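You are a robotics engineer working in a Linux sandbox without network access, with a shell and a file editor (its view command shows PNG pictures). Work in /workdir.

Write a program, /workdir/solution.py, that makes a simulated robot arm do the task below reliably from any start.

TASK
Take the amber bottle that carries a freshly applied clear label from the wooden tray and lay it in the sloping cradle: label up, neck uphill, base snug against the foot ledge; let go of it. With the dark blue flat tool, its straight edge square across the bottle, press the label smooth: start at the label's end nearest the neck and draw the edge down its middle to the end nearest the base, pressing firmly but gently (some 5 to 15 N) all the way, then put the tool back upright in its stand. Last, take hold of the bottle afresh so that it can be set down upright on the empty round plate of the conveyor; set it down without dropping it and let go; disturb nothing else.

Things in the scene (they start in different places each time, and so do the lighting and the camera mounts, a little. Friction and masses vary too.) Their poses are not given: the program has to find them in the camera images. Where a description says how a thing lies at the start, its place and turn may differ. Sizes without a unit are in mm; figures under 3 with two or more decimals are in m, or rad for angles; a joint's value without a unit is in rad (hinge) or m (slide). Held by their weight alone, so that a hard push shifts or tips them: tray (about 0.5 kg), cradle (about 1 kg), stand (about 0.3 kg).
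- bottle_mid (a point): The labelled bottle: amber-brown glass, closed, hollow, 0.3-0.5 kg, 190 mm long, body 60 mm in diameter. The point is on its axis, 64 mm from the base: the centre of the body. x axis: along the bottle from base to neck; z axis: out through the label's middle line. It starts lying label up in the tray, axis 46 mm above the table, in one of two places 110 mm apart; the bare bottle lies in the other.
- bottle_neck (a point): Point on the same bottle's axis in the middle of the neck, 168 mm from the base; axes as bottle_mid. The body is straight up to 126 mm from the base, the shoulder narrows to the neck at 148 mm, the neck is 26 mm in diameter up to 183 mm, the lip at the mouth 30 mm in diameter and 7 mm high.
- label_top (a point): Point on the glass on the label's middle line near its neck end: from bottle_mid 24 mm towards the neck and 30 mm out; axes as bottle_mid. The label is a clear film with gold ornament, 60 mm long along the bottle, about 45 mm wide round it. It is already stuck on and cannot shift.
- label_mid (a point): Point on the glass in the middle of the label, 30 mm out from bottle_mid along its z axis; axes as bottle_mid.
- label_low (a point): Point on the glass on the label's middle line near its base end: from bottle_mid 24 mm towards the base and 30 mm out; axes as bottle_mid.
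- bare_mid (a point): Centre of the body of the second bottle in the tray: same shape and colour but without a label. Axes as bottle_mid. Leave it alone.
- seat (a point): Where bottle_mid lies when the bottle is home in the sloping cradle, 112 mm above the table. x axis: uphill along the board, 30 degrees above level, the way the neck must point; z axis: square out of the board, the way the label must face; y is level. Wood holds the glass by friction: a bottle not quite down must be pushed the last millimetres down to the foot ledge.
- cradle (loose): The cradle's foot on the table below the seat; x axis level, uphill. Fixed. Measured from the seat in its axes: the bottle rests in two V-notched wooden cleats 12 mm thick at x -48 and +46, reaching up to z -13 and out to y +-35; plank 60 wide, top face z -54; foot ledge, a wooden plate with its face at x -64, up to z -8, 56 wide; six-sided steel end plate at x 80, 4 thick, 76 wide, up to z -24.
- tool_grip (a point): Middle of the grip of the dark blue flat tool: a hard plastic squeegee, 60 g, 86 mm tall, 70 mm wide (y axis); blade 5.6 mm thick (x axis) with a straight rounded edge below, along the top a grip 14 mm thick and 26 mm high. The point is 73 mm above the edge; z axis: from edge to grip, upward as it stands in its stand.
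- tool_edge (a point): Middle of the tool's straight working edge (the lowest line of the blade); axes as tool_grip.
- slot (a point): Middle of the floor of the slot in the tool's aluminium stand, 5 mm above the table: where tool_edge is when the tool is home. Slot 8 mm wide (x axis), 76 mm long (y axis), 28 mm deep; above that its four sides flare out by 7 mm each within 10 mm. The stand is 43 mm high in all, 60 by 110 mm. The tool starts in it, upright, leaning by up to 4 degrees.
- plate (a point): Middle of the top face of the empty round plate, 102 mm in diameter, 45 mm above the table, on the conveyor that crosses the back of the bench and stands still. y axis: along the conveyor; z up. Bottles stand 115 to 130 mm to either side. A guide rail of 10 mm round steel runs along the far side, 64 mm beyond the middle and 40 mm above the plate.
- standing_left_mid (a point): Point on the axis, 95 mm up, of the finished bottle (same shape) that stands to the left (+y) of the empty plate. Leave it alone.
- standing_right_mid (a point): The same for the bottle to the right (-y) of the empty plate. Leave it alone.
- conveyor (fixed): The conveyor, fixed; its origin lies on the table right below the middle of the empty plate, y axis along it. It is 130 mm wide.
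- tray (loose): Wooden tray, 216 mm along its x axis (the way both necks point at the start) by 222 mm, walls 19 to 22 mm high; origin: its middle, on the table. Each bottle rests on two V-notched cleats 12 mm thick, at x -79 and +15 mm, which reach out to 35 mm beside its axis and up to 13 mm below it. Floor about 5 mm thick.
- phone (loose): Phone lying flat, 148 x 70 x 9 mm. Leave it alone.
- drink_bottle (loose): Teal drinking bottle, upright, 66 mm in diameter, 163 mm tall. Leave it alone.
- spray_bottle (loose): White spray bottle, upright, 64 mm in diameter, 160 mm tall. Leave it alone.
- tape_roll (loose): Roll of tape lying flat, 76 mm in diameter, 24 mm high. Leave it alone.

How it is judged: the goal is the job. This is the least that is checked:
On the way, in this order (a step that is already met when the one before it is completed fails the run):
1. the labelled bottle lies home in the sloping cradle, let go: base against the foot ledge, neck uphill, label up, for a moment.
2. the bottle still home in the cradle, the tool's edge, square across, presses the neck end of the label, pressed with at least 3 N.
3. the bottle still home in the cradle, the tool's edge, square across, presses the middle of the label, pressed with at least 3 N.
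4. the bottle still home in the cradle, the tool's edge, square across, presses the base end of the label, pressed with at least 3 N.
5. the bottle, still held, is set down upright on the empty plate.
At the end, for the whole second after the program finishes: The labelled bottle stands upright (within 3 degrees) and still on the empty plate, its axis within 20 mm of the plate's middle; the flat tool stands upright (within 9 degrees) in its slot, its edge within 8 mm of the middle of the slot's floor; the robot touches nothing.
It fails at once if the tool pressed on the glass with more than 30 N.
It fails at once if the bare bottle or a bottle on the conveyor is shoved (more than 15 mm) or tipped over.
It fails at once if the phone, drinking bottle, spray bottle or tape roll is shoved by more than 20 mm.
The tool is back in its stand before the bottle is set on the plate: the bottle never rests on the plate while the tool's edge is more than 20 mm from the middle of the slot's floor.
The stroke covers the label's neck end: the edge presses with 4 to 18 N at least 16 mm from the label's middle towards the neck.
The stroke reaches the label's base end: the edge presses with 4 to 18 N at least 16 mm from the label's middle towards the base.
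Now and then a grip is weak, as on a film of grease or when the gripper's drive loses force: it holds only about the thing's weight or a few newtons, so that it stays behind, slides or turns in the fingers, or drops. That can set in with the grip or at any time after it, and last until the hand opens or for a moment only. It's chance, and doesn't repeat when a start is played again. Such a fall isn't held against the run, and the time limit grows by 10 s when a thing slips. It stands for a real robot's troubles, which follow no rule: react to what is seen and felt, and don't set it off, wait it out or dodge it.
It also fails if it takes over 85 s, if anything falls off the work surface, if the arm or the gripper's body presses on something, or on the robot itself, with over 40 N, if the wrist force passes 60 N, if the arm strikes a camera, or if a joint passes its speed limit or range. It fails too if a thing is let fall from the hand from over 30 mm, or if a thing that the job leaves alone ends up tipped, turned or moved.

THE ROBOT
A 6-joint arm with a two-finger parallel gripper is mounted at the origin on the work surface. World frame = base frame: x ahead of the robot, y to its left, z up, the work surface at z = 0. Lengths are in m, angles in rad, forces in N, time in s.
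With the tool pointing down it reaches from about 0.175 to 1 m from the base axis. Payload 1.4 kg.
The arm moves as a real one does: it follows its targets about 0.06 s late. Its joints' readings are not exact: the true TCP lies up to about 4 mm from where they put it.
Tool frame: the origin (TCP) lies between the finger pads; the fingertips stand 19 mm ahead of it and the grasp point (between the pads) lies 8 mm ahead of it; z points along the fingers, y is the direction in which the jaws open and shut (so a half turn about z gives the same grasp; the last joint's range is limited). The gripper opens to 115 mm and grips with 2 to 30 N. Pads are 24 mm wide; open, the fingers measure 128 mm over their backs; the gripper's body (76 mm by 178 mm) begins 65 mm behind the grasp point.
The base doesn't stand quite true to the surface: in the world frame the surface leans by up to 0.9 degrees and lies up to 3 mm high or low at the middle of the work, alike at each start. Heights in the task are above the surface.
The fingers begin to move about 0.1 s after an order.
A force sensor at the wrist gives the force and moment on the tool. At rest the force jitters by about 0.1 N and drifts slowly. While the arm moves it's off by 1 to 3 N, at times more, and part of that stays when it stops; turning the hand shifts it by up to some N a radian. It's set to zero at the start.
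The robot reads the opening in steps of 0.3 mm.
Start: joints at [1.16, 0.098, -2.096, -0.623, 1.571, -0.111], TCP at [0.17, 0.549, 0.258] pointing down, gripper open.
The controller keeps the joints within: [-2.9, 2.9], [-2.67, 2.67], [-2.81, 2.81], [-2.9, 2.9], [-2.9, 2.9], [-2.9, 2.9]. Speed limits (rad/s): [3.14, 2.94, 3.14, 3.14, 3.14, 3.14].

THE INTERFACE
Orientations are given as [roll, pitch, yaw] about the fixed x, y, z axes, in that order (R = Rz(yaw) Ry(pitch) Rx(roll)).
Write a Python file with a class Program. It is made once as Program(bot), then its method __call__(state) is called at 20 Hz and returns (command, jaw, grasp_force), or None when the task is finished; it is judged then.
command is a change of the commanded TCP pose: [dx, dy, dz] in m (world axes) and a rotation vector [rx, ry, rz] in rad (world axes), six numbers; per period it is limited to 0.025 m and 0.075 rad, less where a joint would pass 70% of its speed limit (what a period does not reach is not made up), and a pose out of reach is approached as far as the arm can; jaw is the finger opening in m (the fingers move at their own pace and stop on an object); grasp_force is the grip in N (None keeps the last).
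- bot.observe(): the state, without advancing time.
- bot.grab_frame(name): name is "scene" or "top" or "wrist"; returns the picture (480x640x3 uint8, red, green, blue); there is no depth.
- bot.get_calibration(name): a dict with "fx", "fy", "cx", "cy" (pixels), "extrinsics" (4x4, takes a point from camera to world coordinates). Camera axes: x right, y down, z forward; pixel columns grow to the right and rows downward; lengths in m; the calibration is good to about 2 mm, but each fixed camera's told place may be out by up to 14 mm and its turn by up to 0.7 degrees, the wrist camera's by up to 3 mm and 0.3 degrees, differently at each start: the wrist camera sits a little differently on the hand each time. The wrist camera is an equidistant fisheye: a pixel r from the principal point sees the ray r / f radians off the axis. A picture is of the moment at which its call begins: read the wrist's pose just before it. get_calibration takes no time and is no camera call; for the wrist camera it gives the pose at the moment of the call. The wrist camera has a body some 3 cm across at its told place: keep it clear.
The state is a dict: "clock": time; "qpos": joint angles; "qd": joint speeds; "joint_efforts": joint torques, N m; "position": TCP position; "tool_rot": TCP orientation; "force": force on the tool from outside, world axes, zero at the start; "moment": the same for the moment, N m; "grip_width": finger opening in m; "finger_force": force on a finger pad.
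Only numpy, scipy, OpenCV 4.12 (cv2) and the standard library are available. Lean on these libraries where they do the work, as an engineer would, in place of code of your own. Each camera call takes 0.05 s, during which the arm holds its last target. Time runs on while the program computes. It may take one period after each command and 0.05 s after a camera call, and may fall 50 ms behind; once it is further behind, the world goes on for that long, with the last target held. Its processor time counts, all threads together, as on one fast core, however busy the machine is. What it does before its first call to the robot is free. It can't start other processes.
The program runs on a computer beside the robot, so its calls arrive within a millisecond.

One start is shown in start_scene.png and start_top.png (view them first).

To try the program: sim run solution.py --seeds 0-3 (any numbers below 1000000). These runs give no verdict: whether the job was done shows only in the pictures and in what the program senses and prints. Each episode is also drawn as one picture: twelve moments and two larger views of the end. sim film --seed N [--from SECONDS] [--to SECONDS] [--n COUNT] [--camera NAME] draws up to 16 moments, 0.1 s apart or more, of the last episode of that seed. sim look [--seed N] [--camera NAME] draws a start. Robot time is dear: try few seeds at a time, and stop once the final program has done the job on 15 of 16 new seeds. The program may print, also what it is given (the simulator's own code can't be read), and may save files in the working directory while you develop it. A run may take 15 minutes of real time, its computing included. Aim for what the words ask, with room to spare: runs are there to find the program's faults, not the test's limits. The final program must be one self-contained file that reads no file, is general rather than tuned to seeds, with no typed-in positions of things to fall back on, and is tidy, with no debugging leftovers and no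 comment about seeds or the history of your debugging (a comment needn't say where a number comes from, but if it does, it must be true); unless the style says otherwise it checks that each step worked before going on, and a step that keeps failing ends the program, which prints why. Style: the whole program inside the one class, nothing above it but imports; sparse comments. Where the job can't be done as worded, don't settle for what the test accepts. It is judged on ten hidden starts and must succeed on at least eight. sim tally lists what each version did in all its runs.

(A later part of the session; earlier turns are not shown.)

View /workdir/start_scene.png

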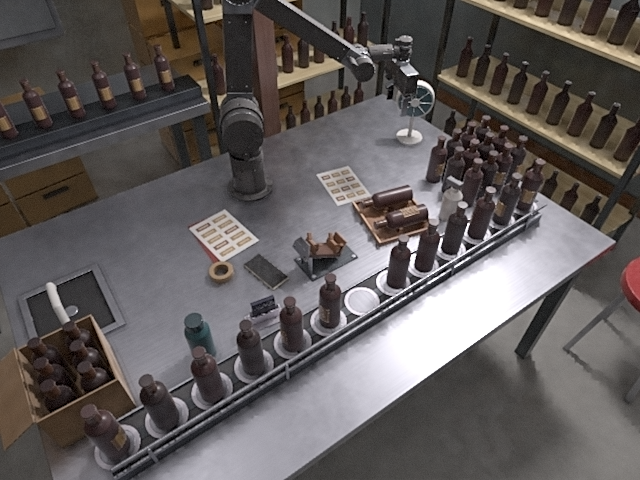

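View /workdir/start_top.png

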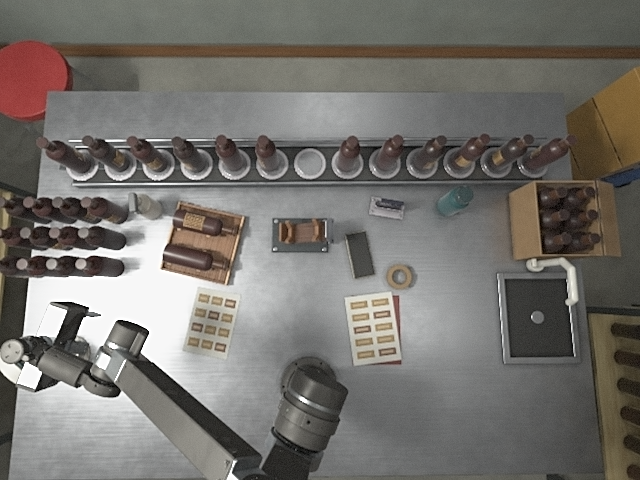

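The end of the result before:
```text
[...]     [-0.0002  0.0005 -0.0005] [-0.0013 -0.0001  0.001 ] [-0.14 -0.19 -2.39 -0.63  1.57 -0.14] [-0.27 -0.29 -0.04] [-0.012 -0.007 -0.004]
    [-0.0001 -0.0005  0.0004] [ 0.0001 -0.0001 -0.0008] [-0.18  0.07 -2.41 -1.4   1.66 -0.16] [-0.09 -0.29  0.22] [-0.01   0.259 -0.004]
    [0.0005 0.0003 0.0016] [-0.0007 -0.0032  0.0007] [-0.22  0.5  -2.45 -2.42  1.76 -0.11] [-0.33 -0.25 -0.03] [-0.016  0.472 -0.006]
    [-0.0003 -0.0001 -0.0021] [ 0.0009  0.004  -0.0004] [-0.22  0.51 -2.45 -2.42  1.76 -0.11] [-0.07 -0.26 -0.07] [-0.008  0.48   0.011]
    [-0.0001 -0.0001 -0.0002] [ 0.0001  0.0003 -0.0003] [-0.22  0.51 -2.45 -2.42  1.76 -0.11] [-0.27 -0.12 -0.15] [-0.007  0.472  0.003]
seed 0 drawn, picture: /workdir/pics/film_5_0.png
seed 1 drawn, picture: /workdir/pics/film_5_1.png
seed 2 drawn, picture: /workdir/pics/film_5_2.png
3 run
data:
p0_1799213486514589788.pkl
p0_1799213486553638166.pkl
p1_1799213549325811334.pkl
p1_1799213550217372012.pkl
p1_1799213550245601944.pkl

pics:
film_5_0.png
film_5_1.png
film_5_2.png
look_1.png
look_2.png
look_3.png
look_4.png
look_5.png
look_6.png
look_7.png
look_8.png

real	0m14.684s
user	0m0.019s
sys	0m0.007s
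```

```bash
cd /workdir; cat > mont.py <<'E'
import cv2,numpy as np
def mont(I,cols,fn='m.png'):
    I=list(I)
    while len(I)%cols: I.append(I[0]*0)
    cv2.imwrite(fn,np.vstack([np.hstack(I[i:i+cols]) for i in range(0,len(I),cols)])[:,:,::-1])
E
python3 -c "
import pickle,glob
from mont import *
f=sorted(glob.glob('data/p1*'))
log,sh=pickle.load(open(f[0],'rb'))
mont([s[3] for s in sh[3:]],3)
"
```

View /workdir/m.png

View /workdir/pics/film_5_0.png

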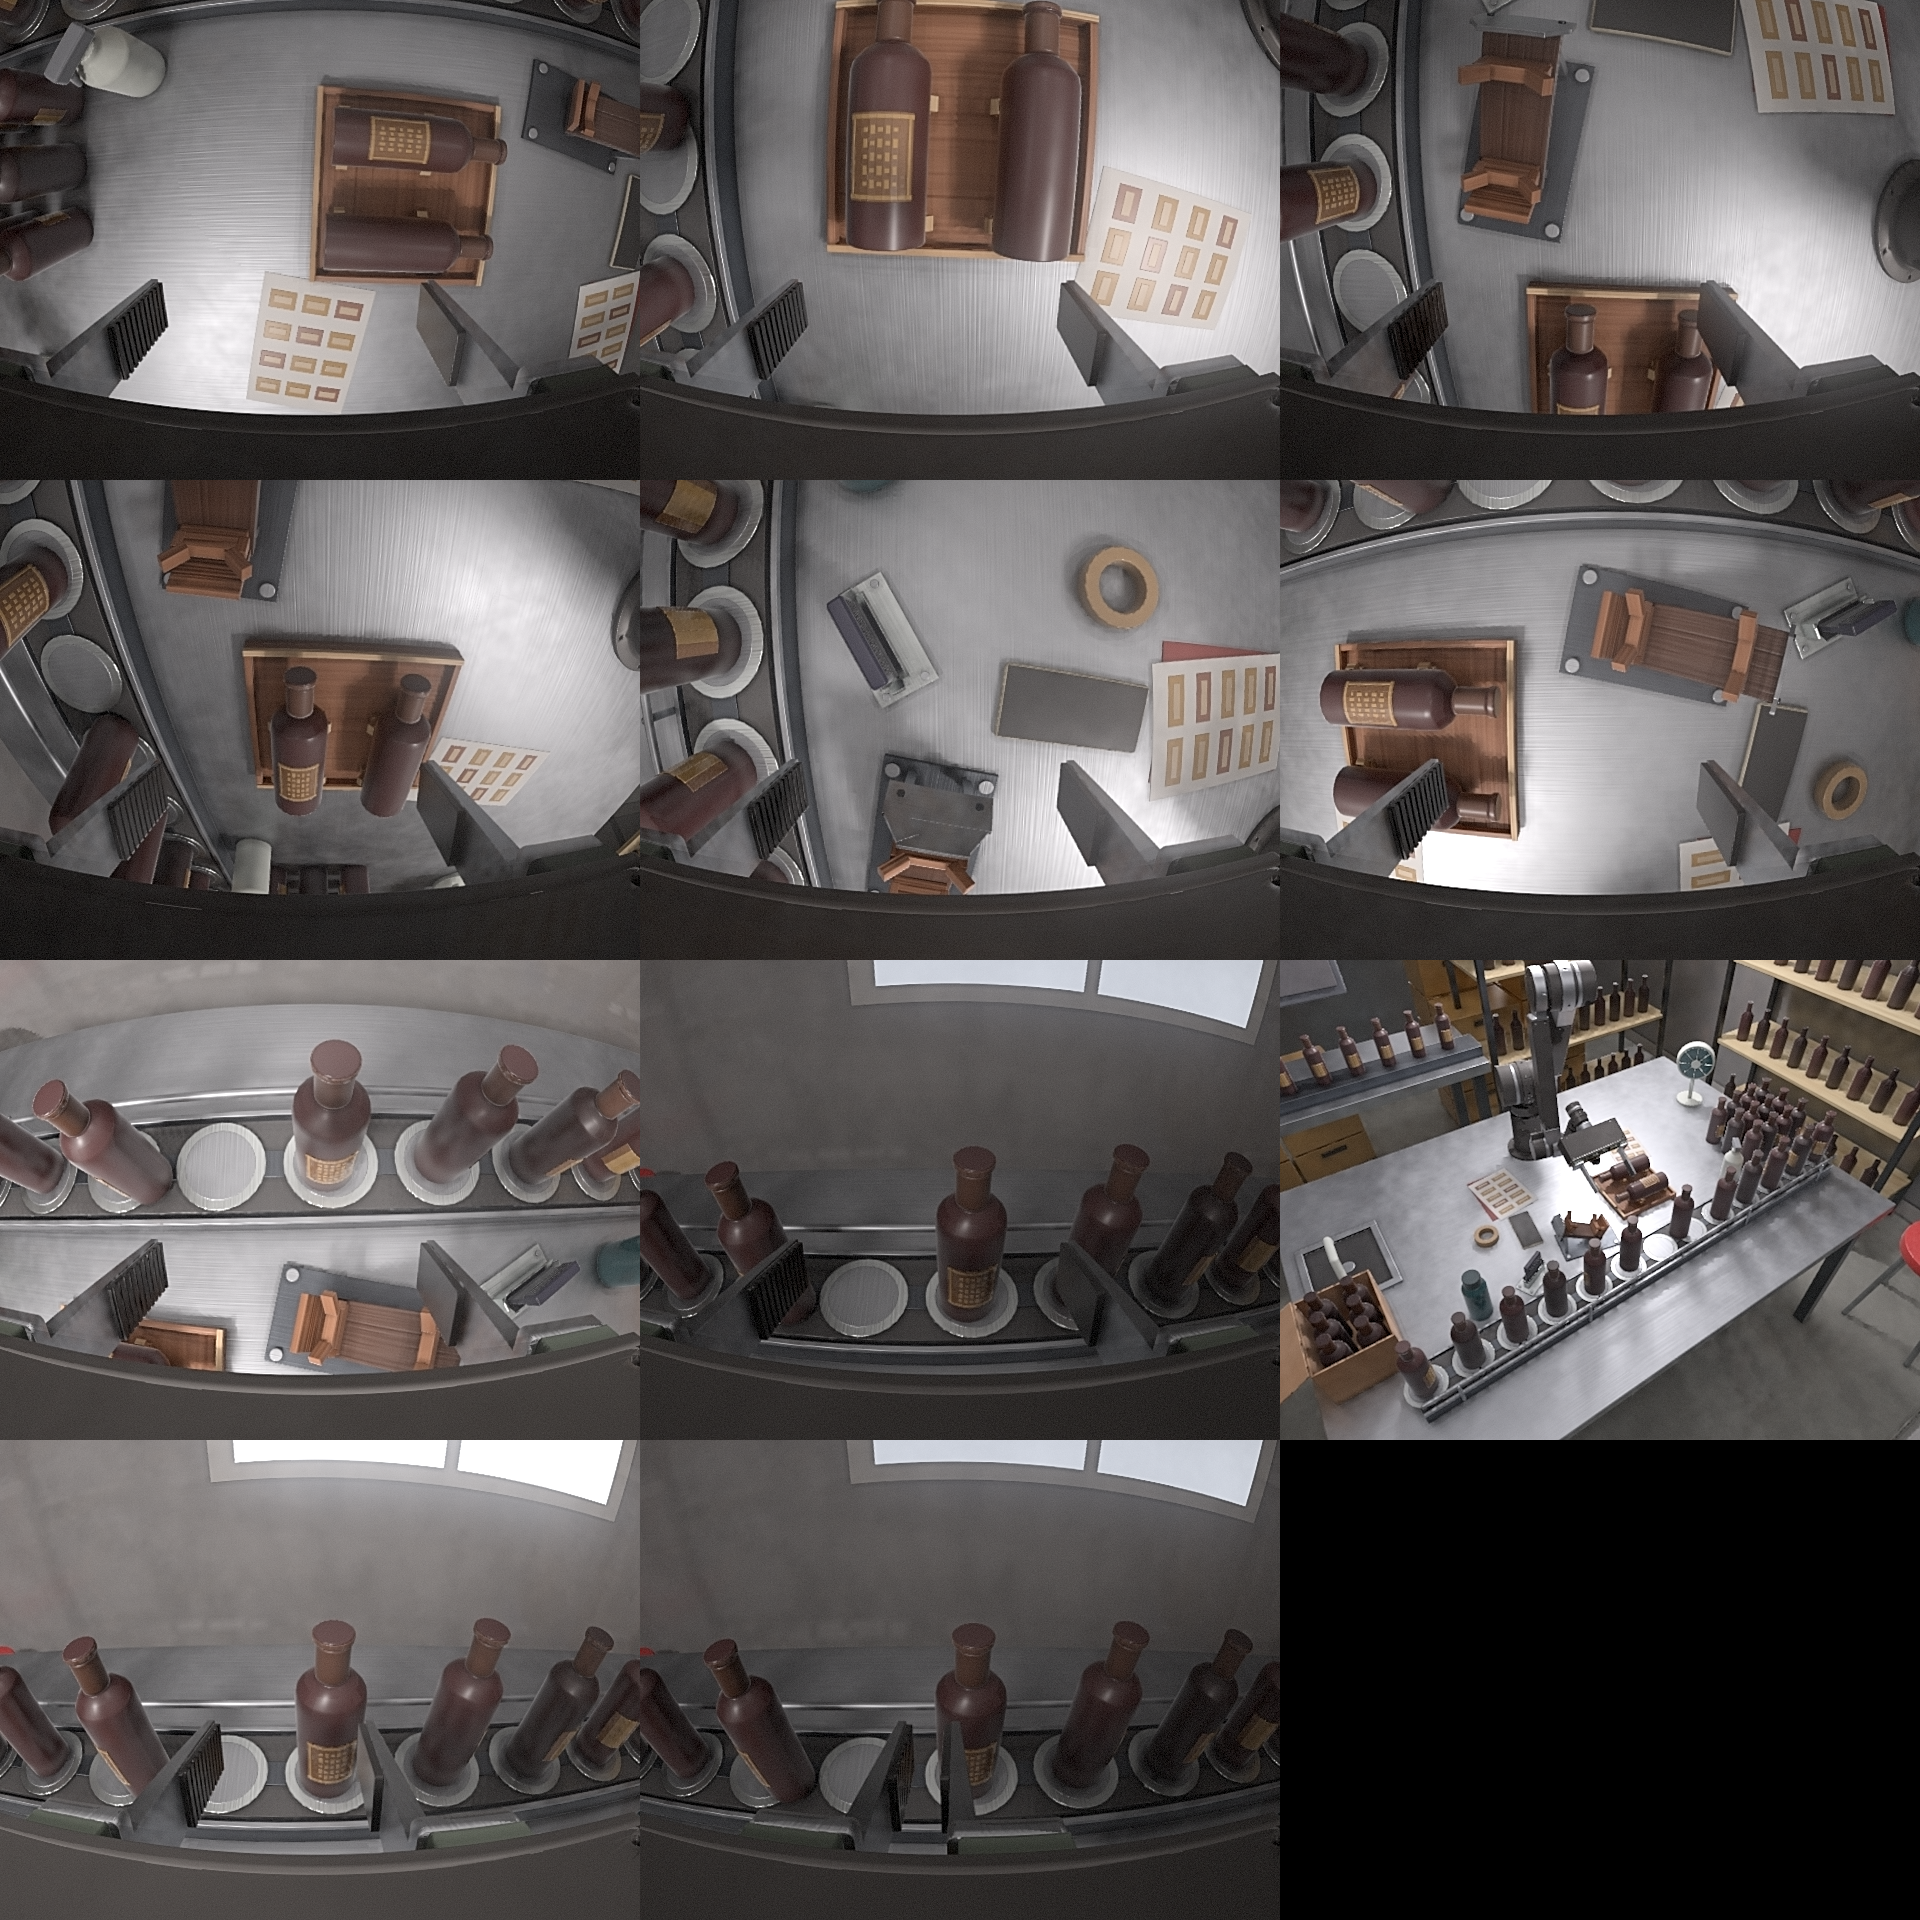

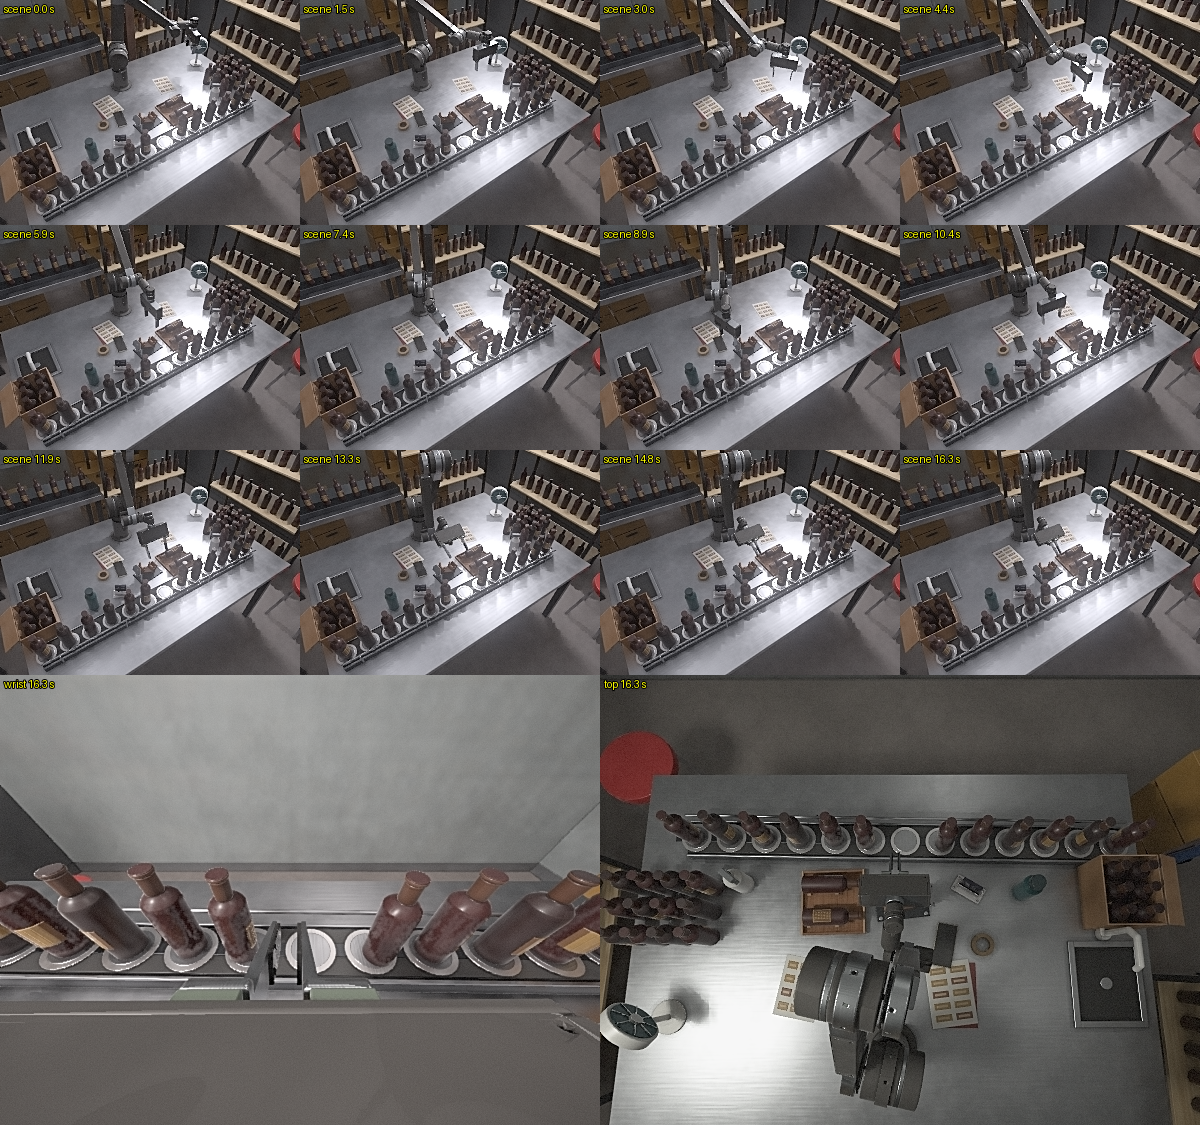

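```bash
cd /workdir; cat > kin.py <<'E'
import pickle,glob,numpy as np
from scipy.spatial.transform import Rotation as Ro
from scipy.optimize import least_squares
log,sh=pickle.load(open(sorted(glob.glob('data/p1*'))[0],'rb'))
Q=np.array([s['qpos'] for s in log]);P=np.array([s['position'] for s in log]);R=Ro.from_euler('xyz',[s['tool_rot'] for s in log]).as_matrix()
rz=lambda a:Ro.from_rotvec([0,0,a]).as_matrix(); ry=lambda a:Ro.from_rotvec([0,a,0]).as_matrix(); rx=lambda a:Ro.from_rotvec([a,0,0]).as_matrix()
import itertools
def rots(q,s):
    R1=rz(q[0]);R2=R1@ry(s[0]*q[1]);R3=R2@ry(s[0]*-q[2]);R4=R3@ry(s[0]*q[3]-s[0]*np.pi/2);R5=R4@rx(s[1]*(q[4]-np.pi/2));R6=R5@rx(np.pi)@rz(q[5])
    return R1,R2,R3,R4,R5,R6
for s in itertools.product([1,-1],[1,-1]):
    e=max(np.abs(rots(q,s)[5]-r).max() for q,r in zip(Q,R)); print(s,e)
    if e<0.02:
        A=[]
        for q in Q:
            r=rots(q,s); A.append(np.c_[[0,0,1],r[0][:,0],r[0][:,1],r[1][:,0],r[1][:,2],r[2][:,0],r[2][:,2],r[3][:,0],r[3][:,2],r[5][:,2]])
        A=np.vstack(A);x=np.linalg.lstsq(A,P.ravel(),rcond=None)[0];print(x.round(4),np.abs(A@x-P.ravel()).max())
E
python3 kin.py; python3 -c "
import pickle,glob
from mont import *
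f=sorted(glob.glob('data/p1*'))
I=[]
for k in f:
  log,sh=pickle.load(open(k,'rb'))
  I+=[sh[5][3],sh[7][3],sh[8][3]]
mont(I[3:],3)
log,sh=pickle.load(open(f[0],'rb'))
z=lambda im,x,y:cv2.resize(im[y:y+200,x:x+266],None,fx=3,fy=3,interpolation=cv2.INTER_CUBIC)
mont([z(sh[8][3],260,60),z(sh[7][3],120,60),z(sh[5][3],120,40),z(sh[8][3],374,60)],2,'m2.png')
"
```

View /workdir/m.png

View /workdir/m2.png

```text
(1, 1) 9.660241356845845e-16
[ 0.277  -0.      0.0639  0.      0.4344  0.      0.4439  0.1684 -0.
  0.1929] 7.771561172376096e-16
(1, -1) 0.8765888888578943
(-1, 1) 1.7170124584682975
(-1, -1) 1.7380660355441888
```

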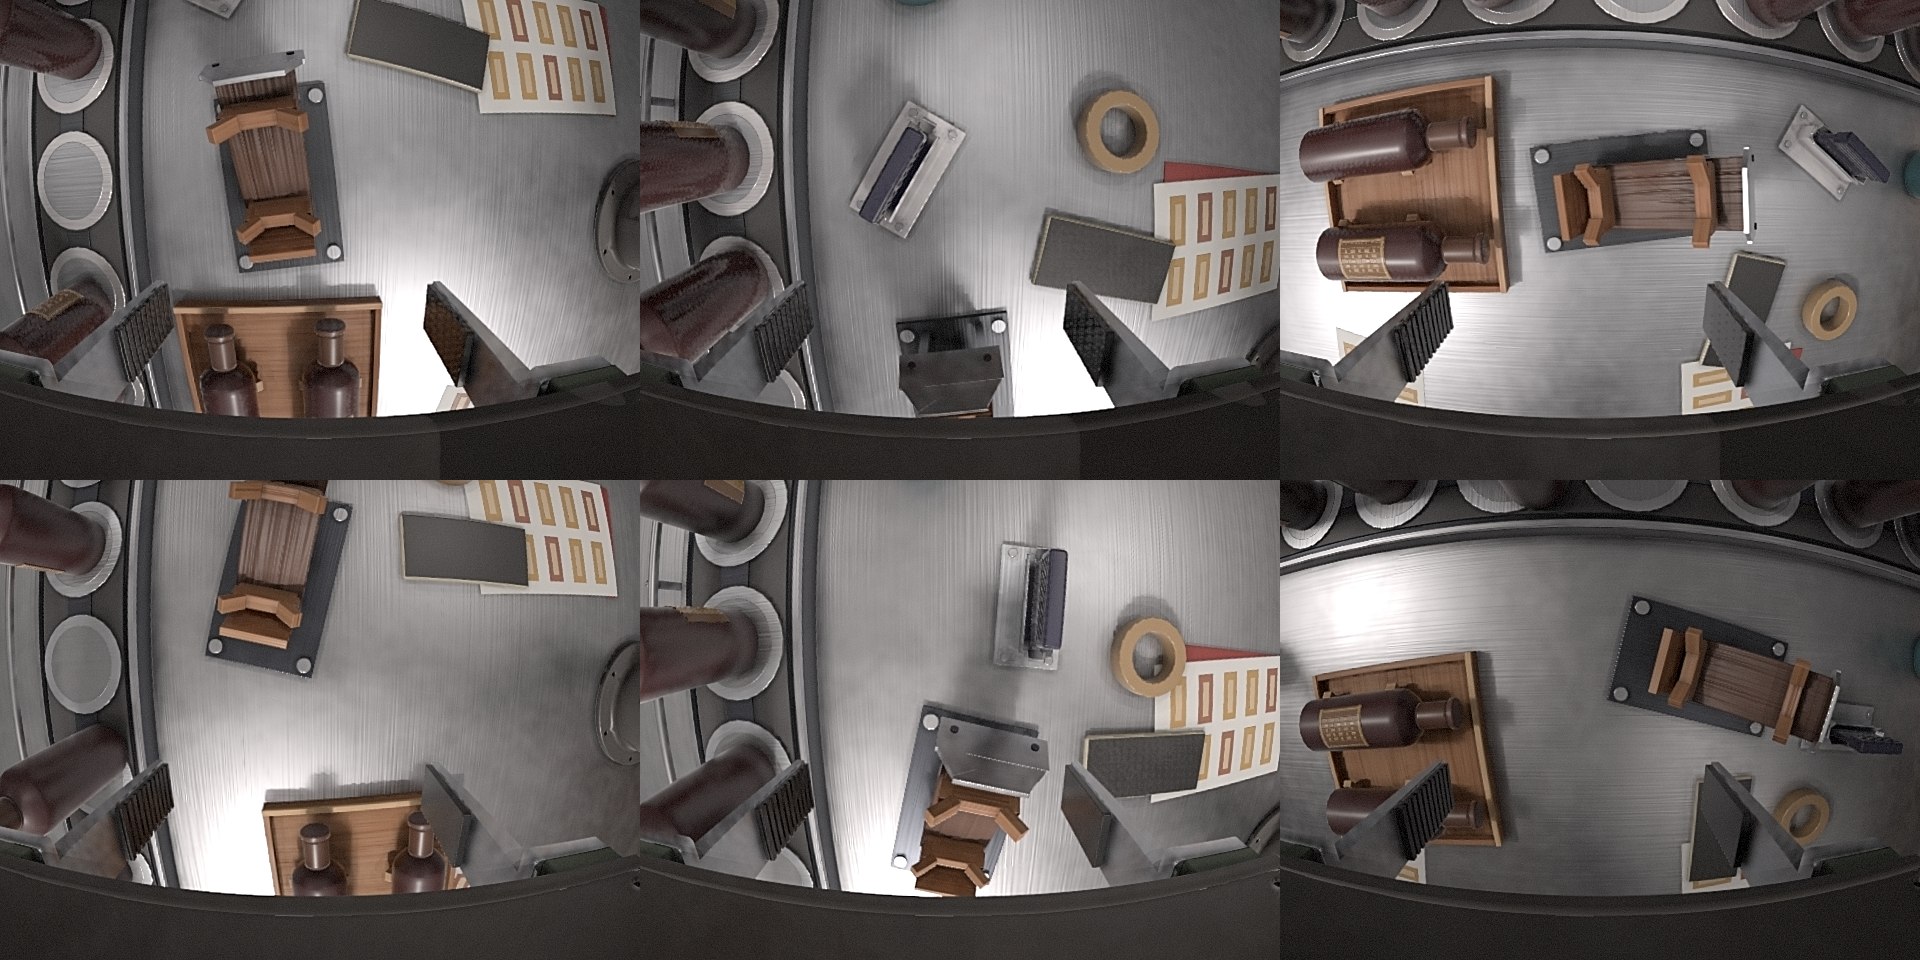

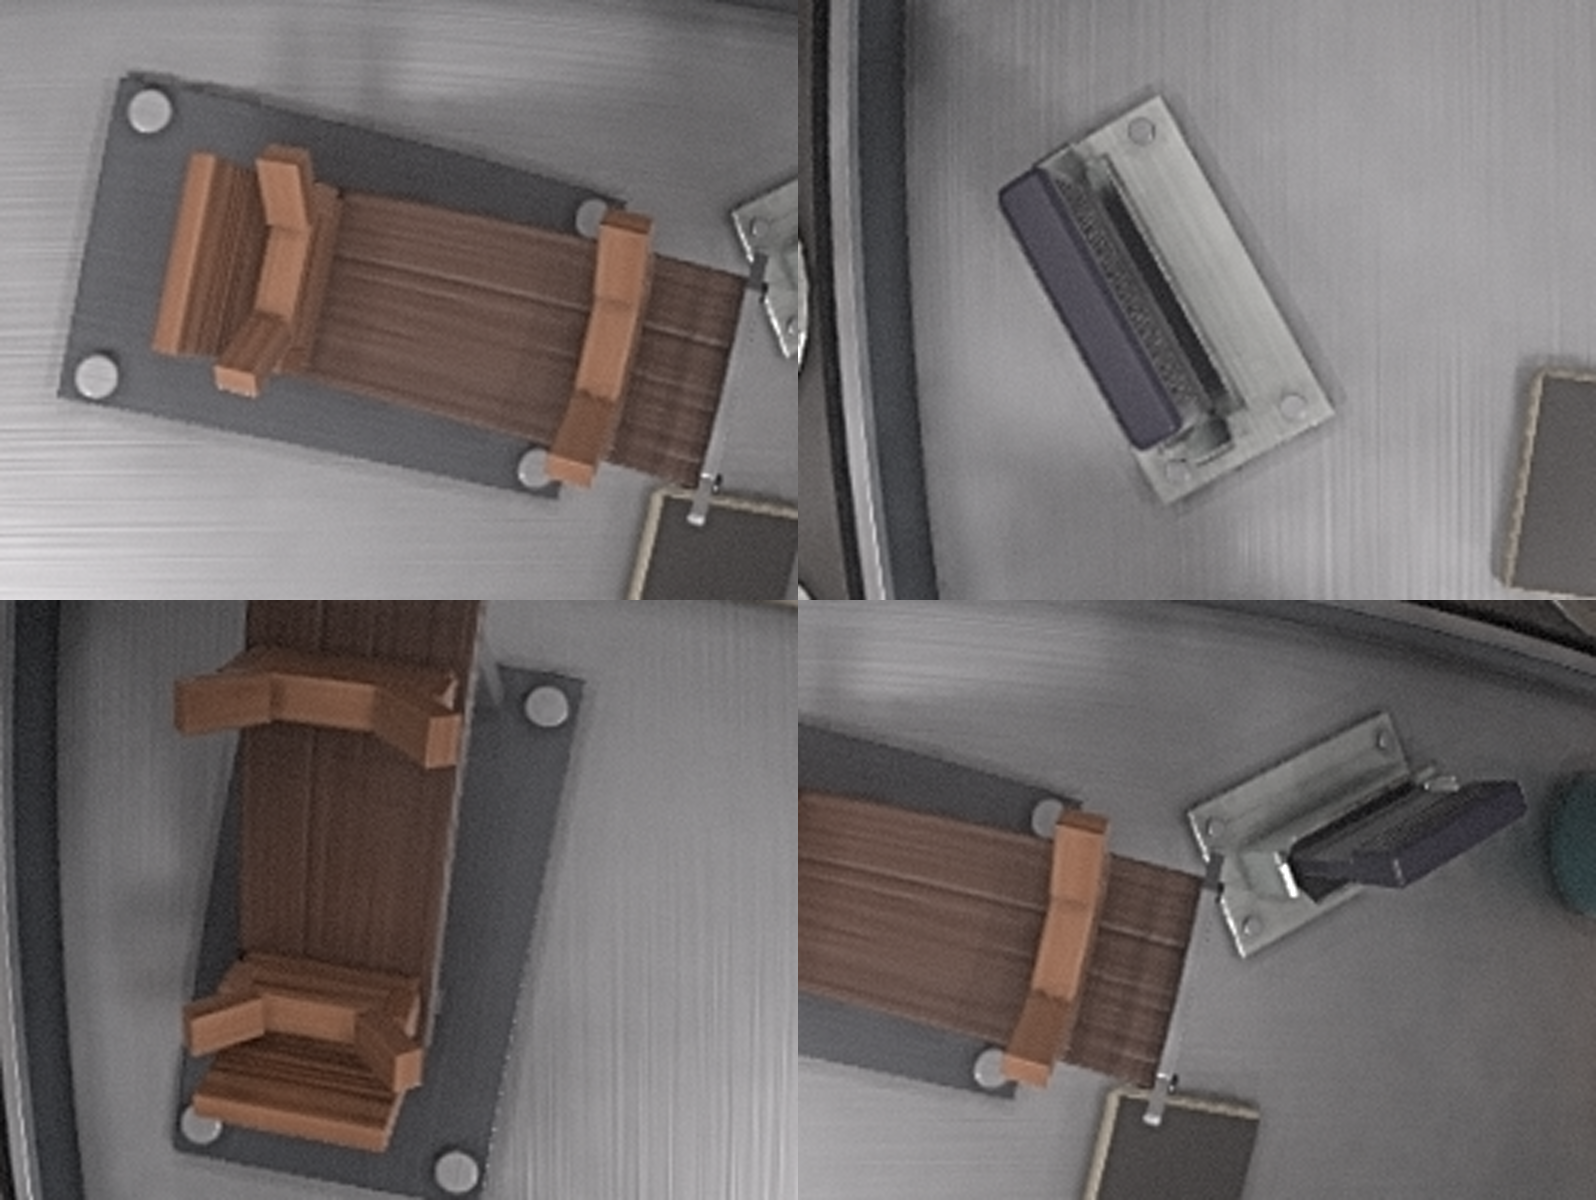

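```bash
cd /workdir; mkdir -p tops; for s in $(seq 0 39); do f=$(sim look --seed $s --camera top | awk '{print $2}'); mv $f tops/$s.png; done; python3 -c "
import pickle,glob
from mont import *
def feats(im):
    f=cv2.GaussianBlur(im.astype(np.float32),(0,0),0.8)+8; L=np.log(f)
    a=L[...,0]-L[...,1]; b=L[...,1]-L[...,2]
    g=lambda x:np.repeat(np.clip(128+x*250,0,255).astype(np.uint8)[...,None],3,2)
    return [im,g(a),g(b)]
I=[]
for s in (0,3,7,9):
    im=cv2.imread(f'tops/{s}.png')[:,:,::-1]
    I+=[cv2.resize(x[120:310,130:500],(640,330),interpolation=cv2.INTER_CUBIC) for x in feats(im)]
mont(I,3)
f=sorted(glob.glob('data/p1*'));I=[]
for k in f:
  log,sh=pickle.load(open(k,'rb')); I+=feats(sh[4][3])
I+=feats(sh[7][3])
mont(I,3,'m2.png')
"
```

View /workdir/m.png

View /workdir/m2.png

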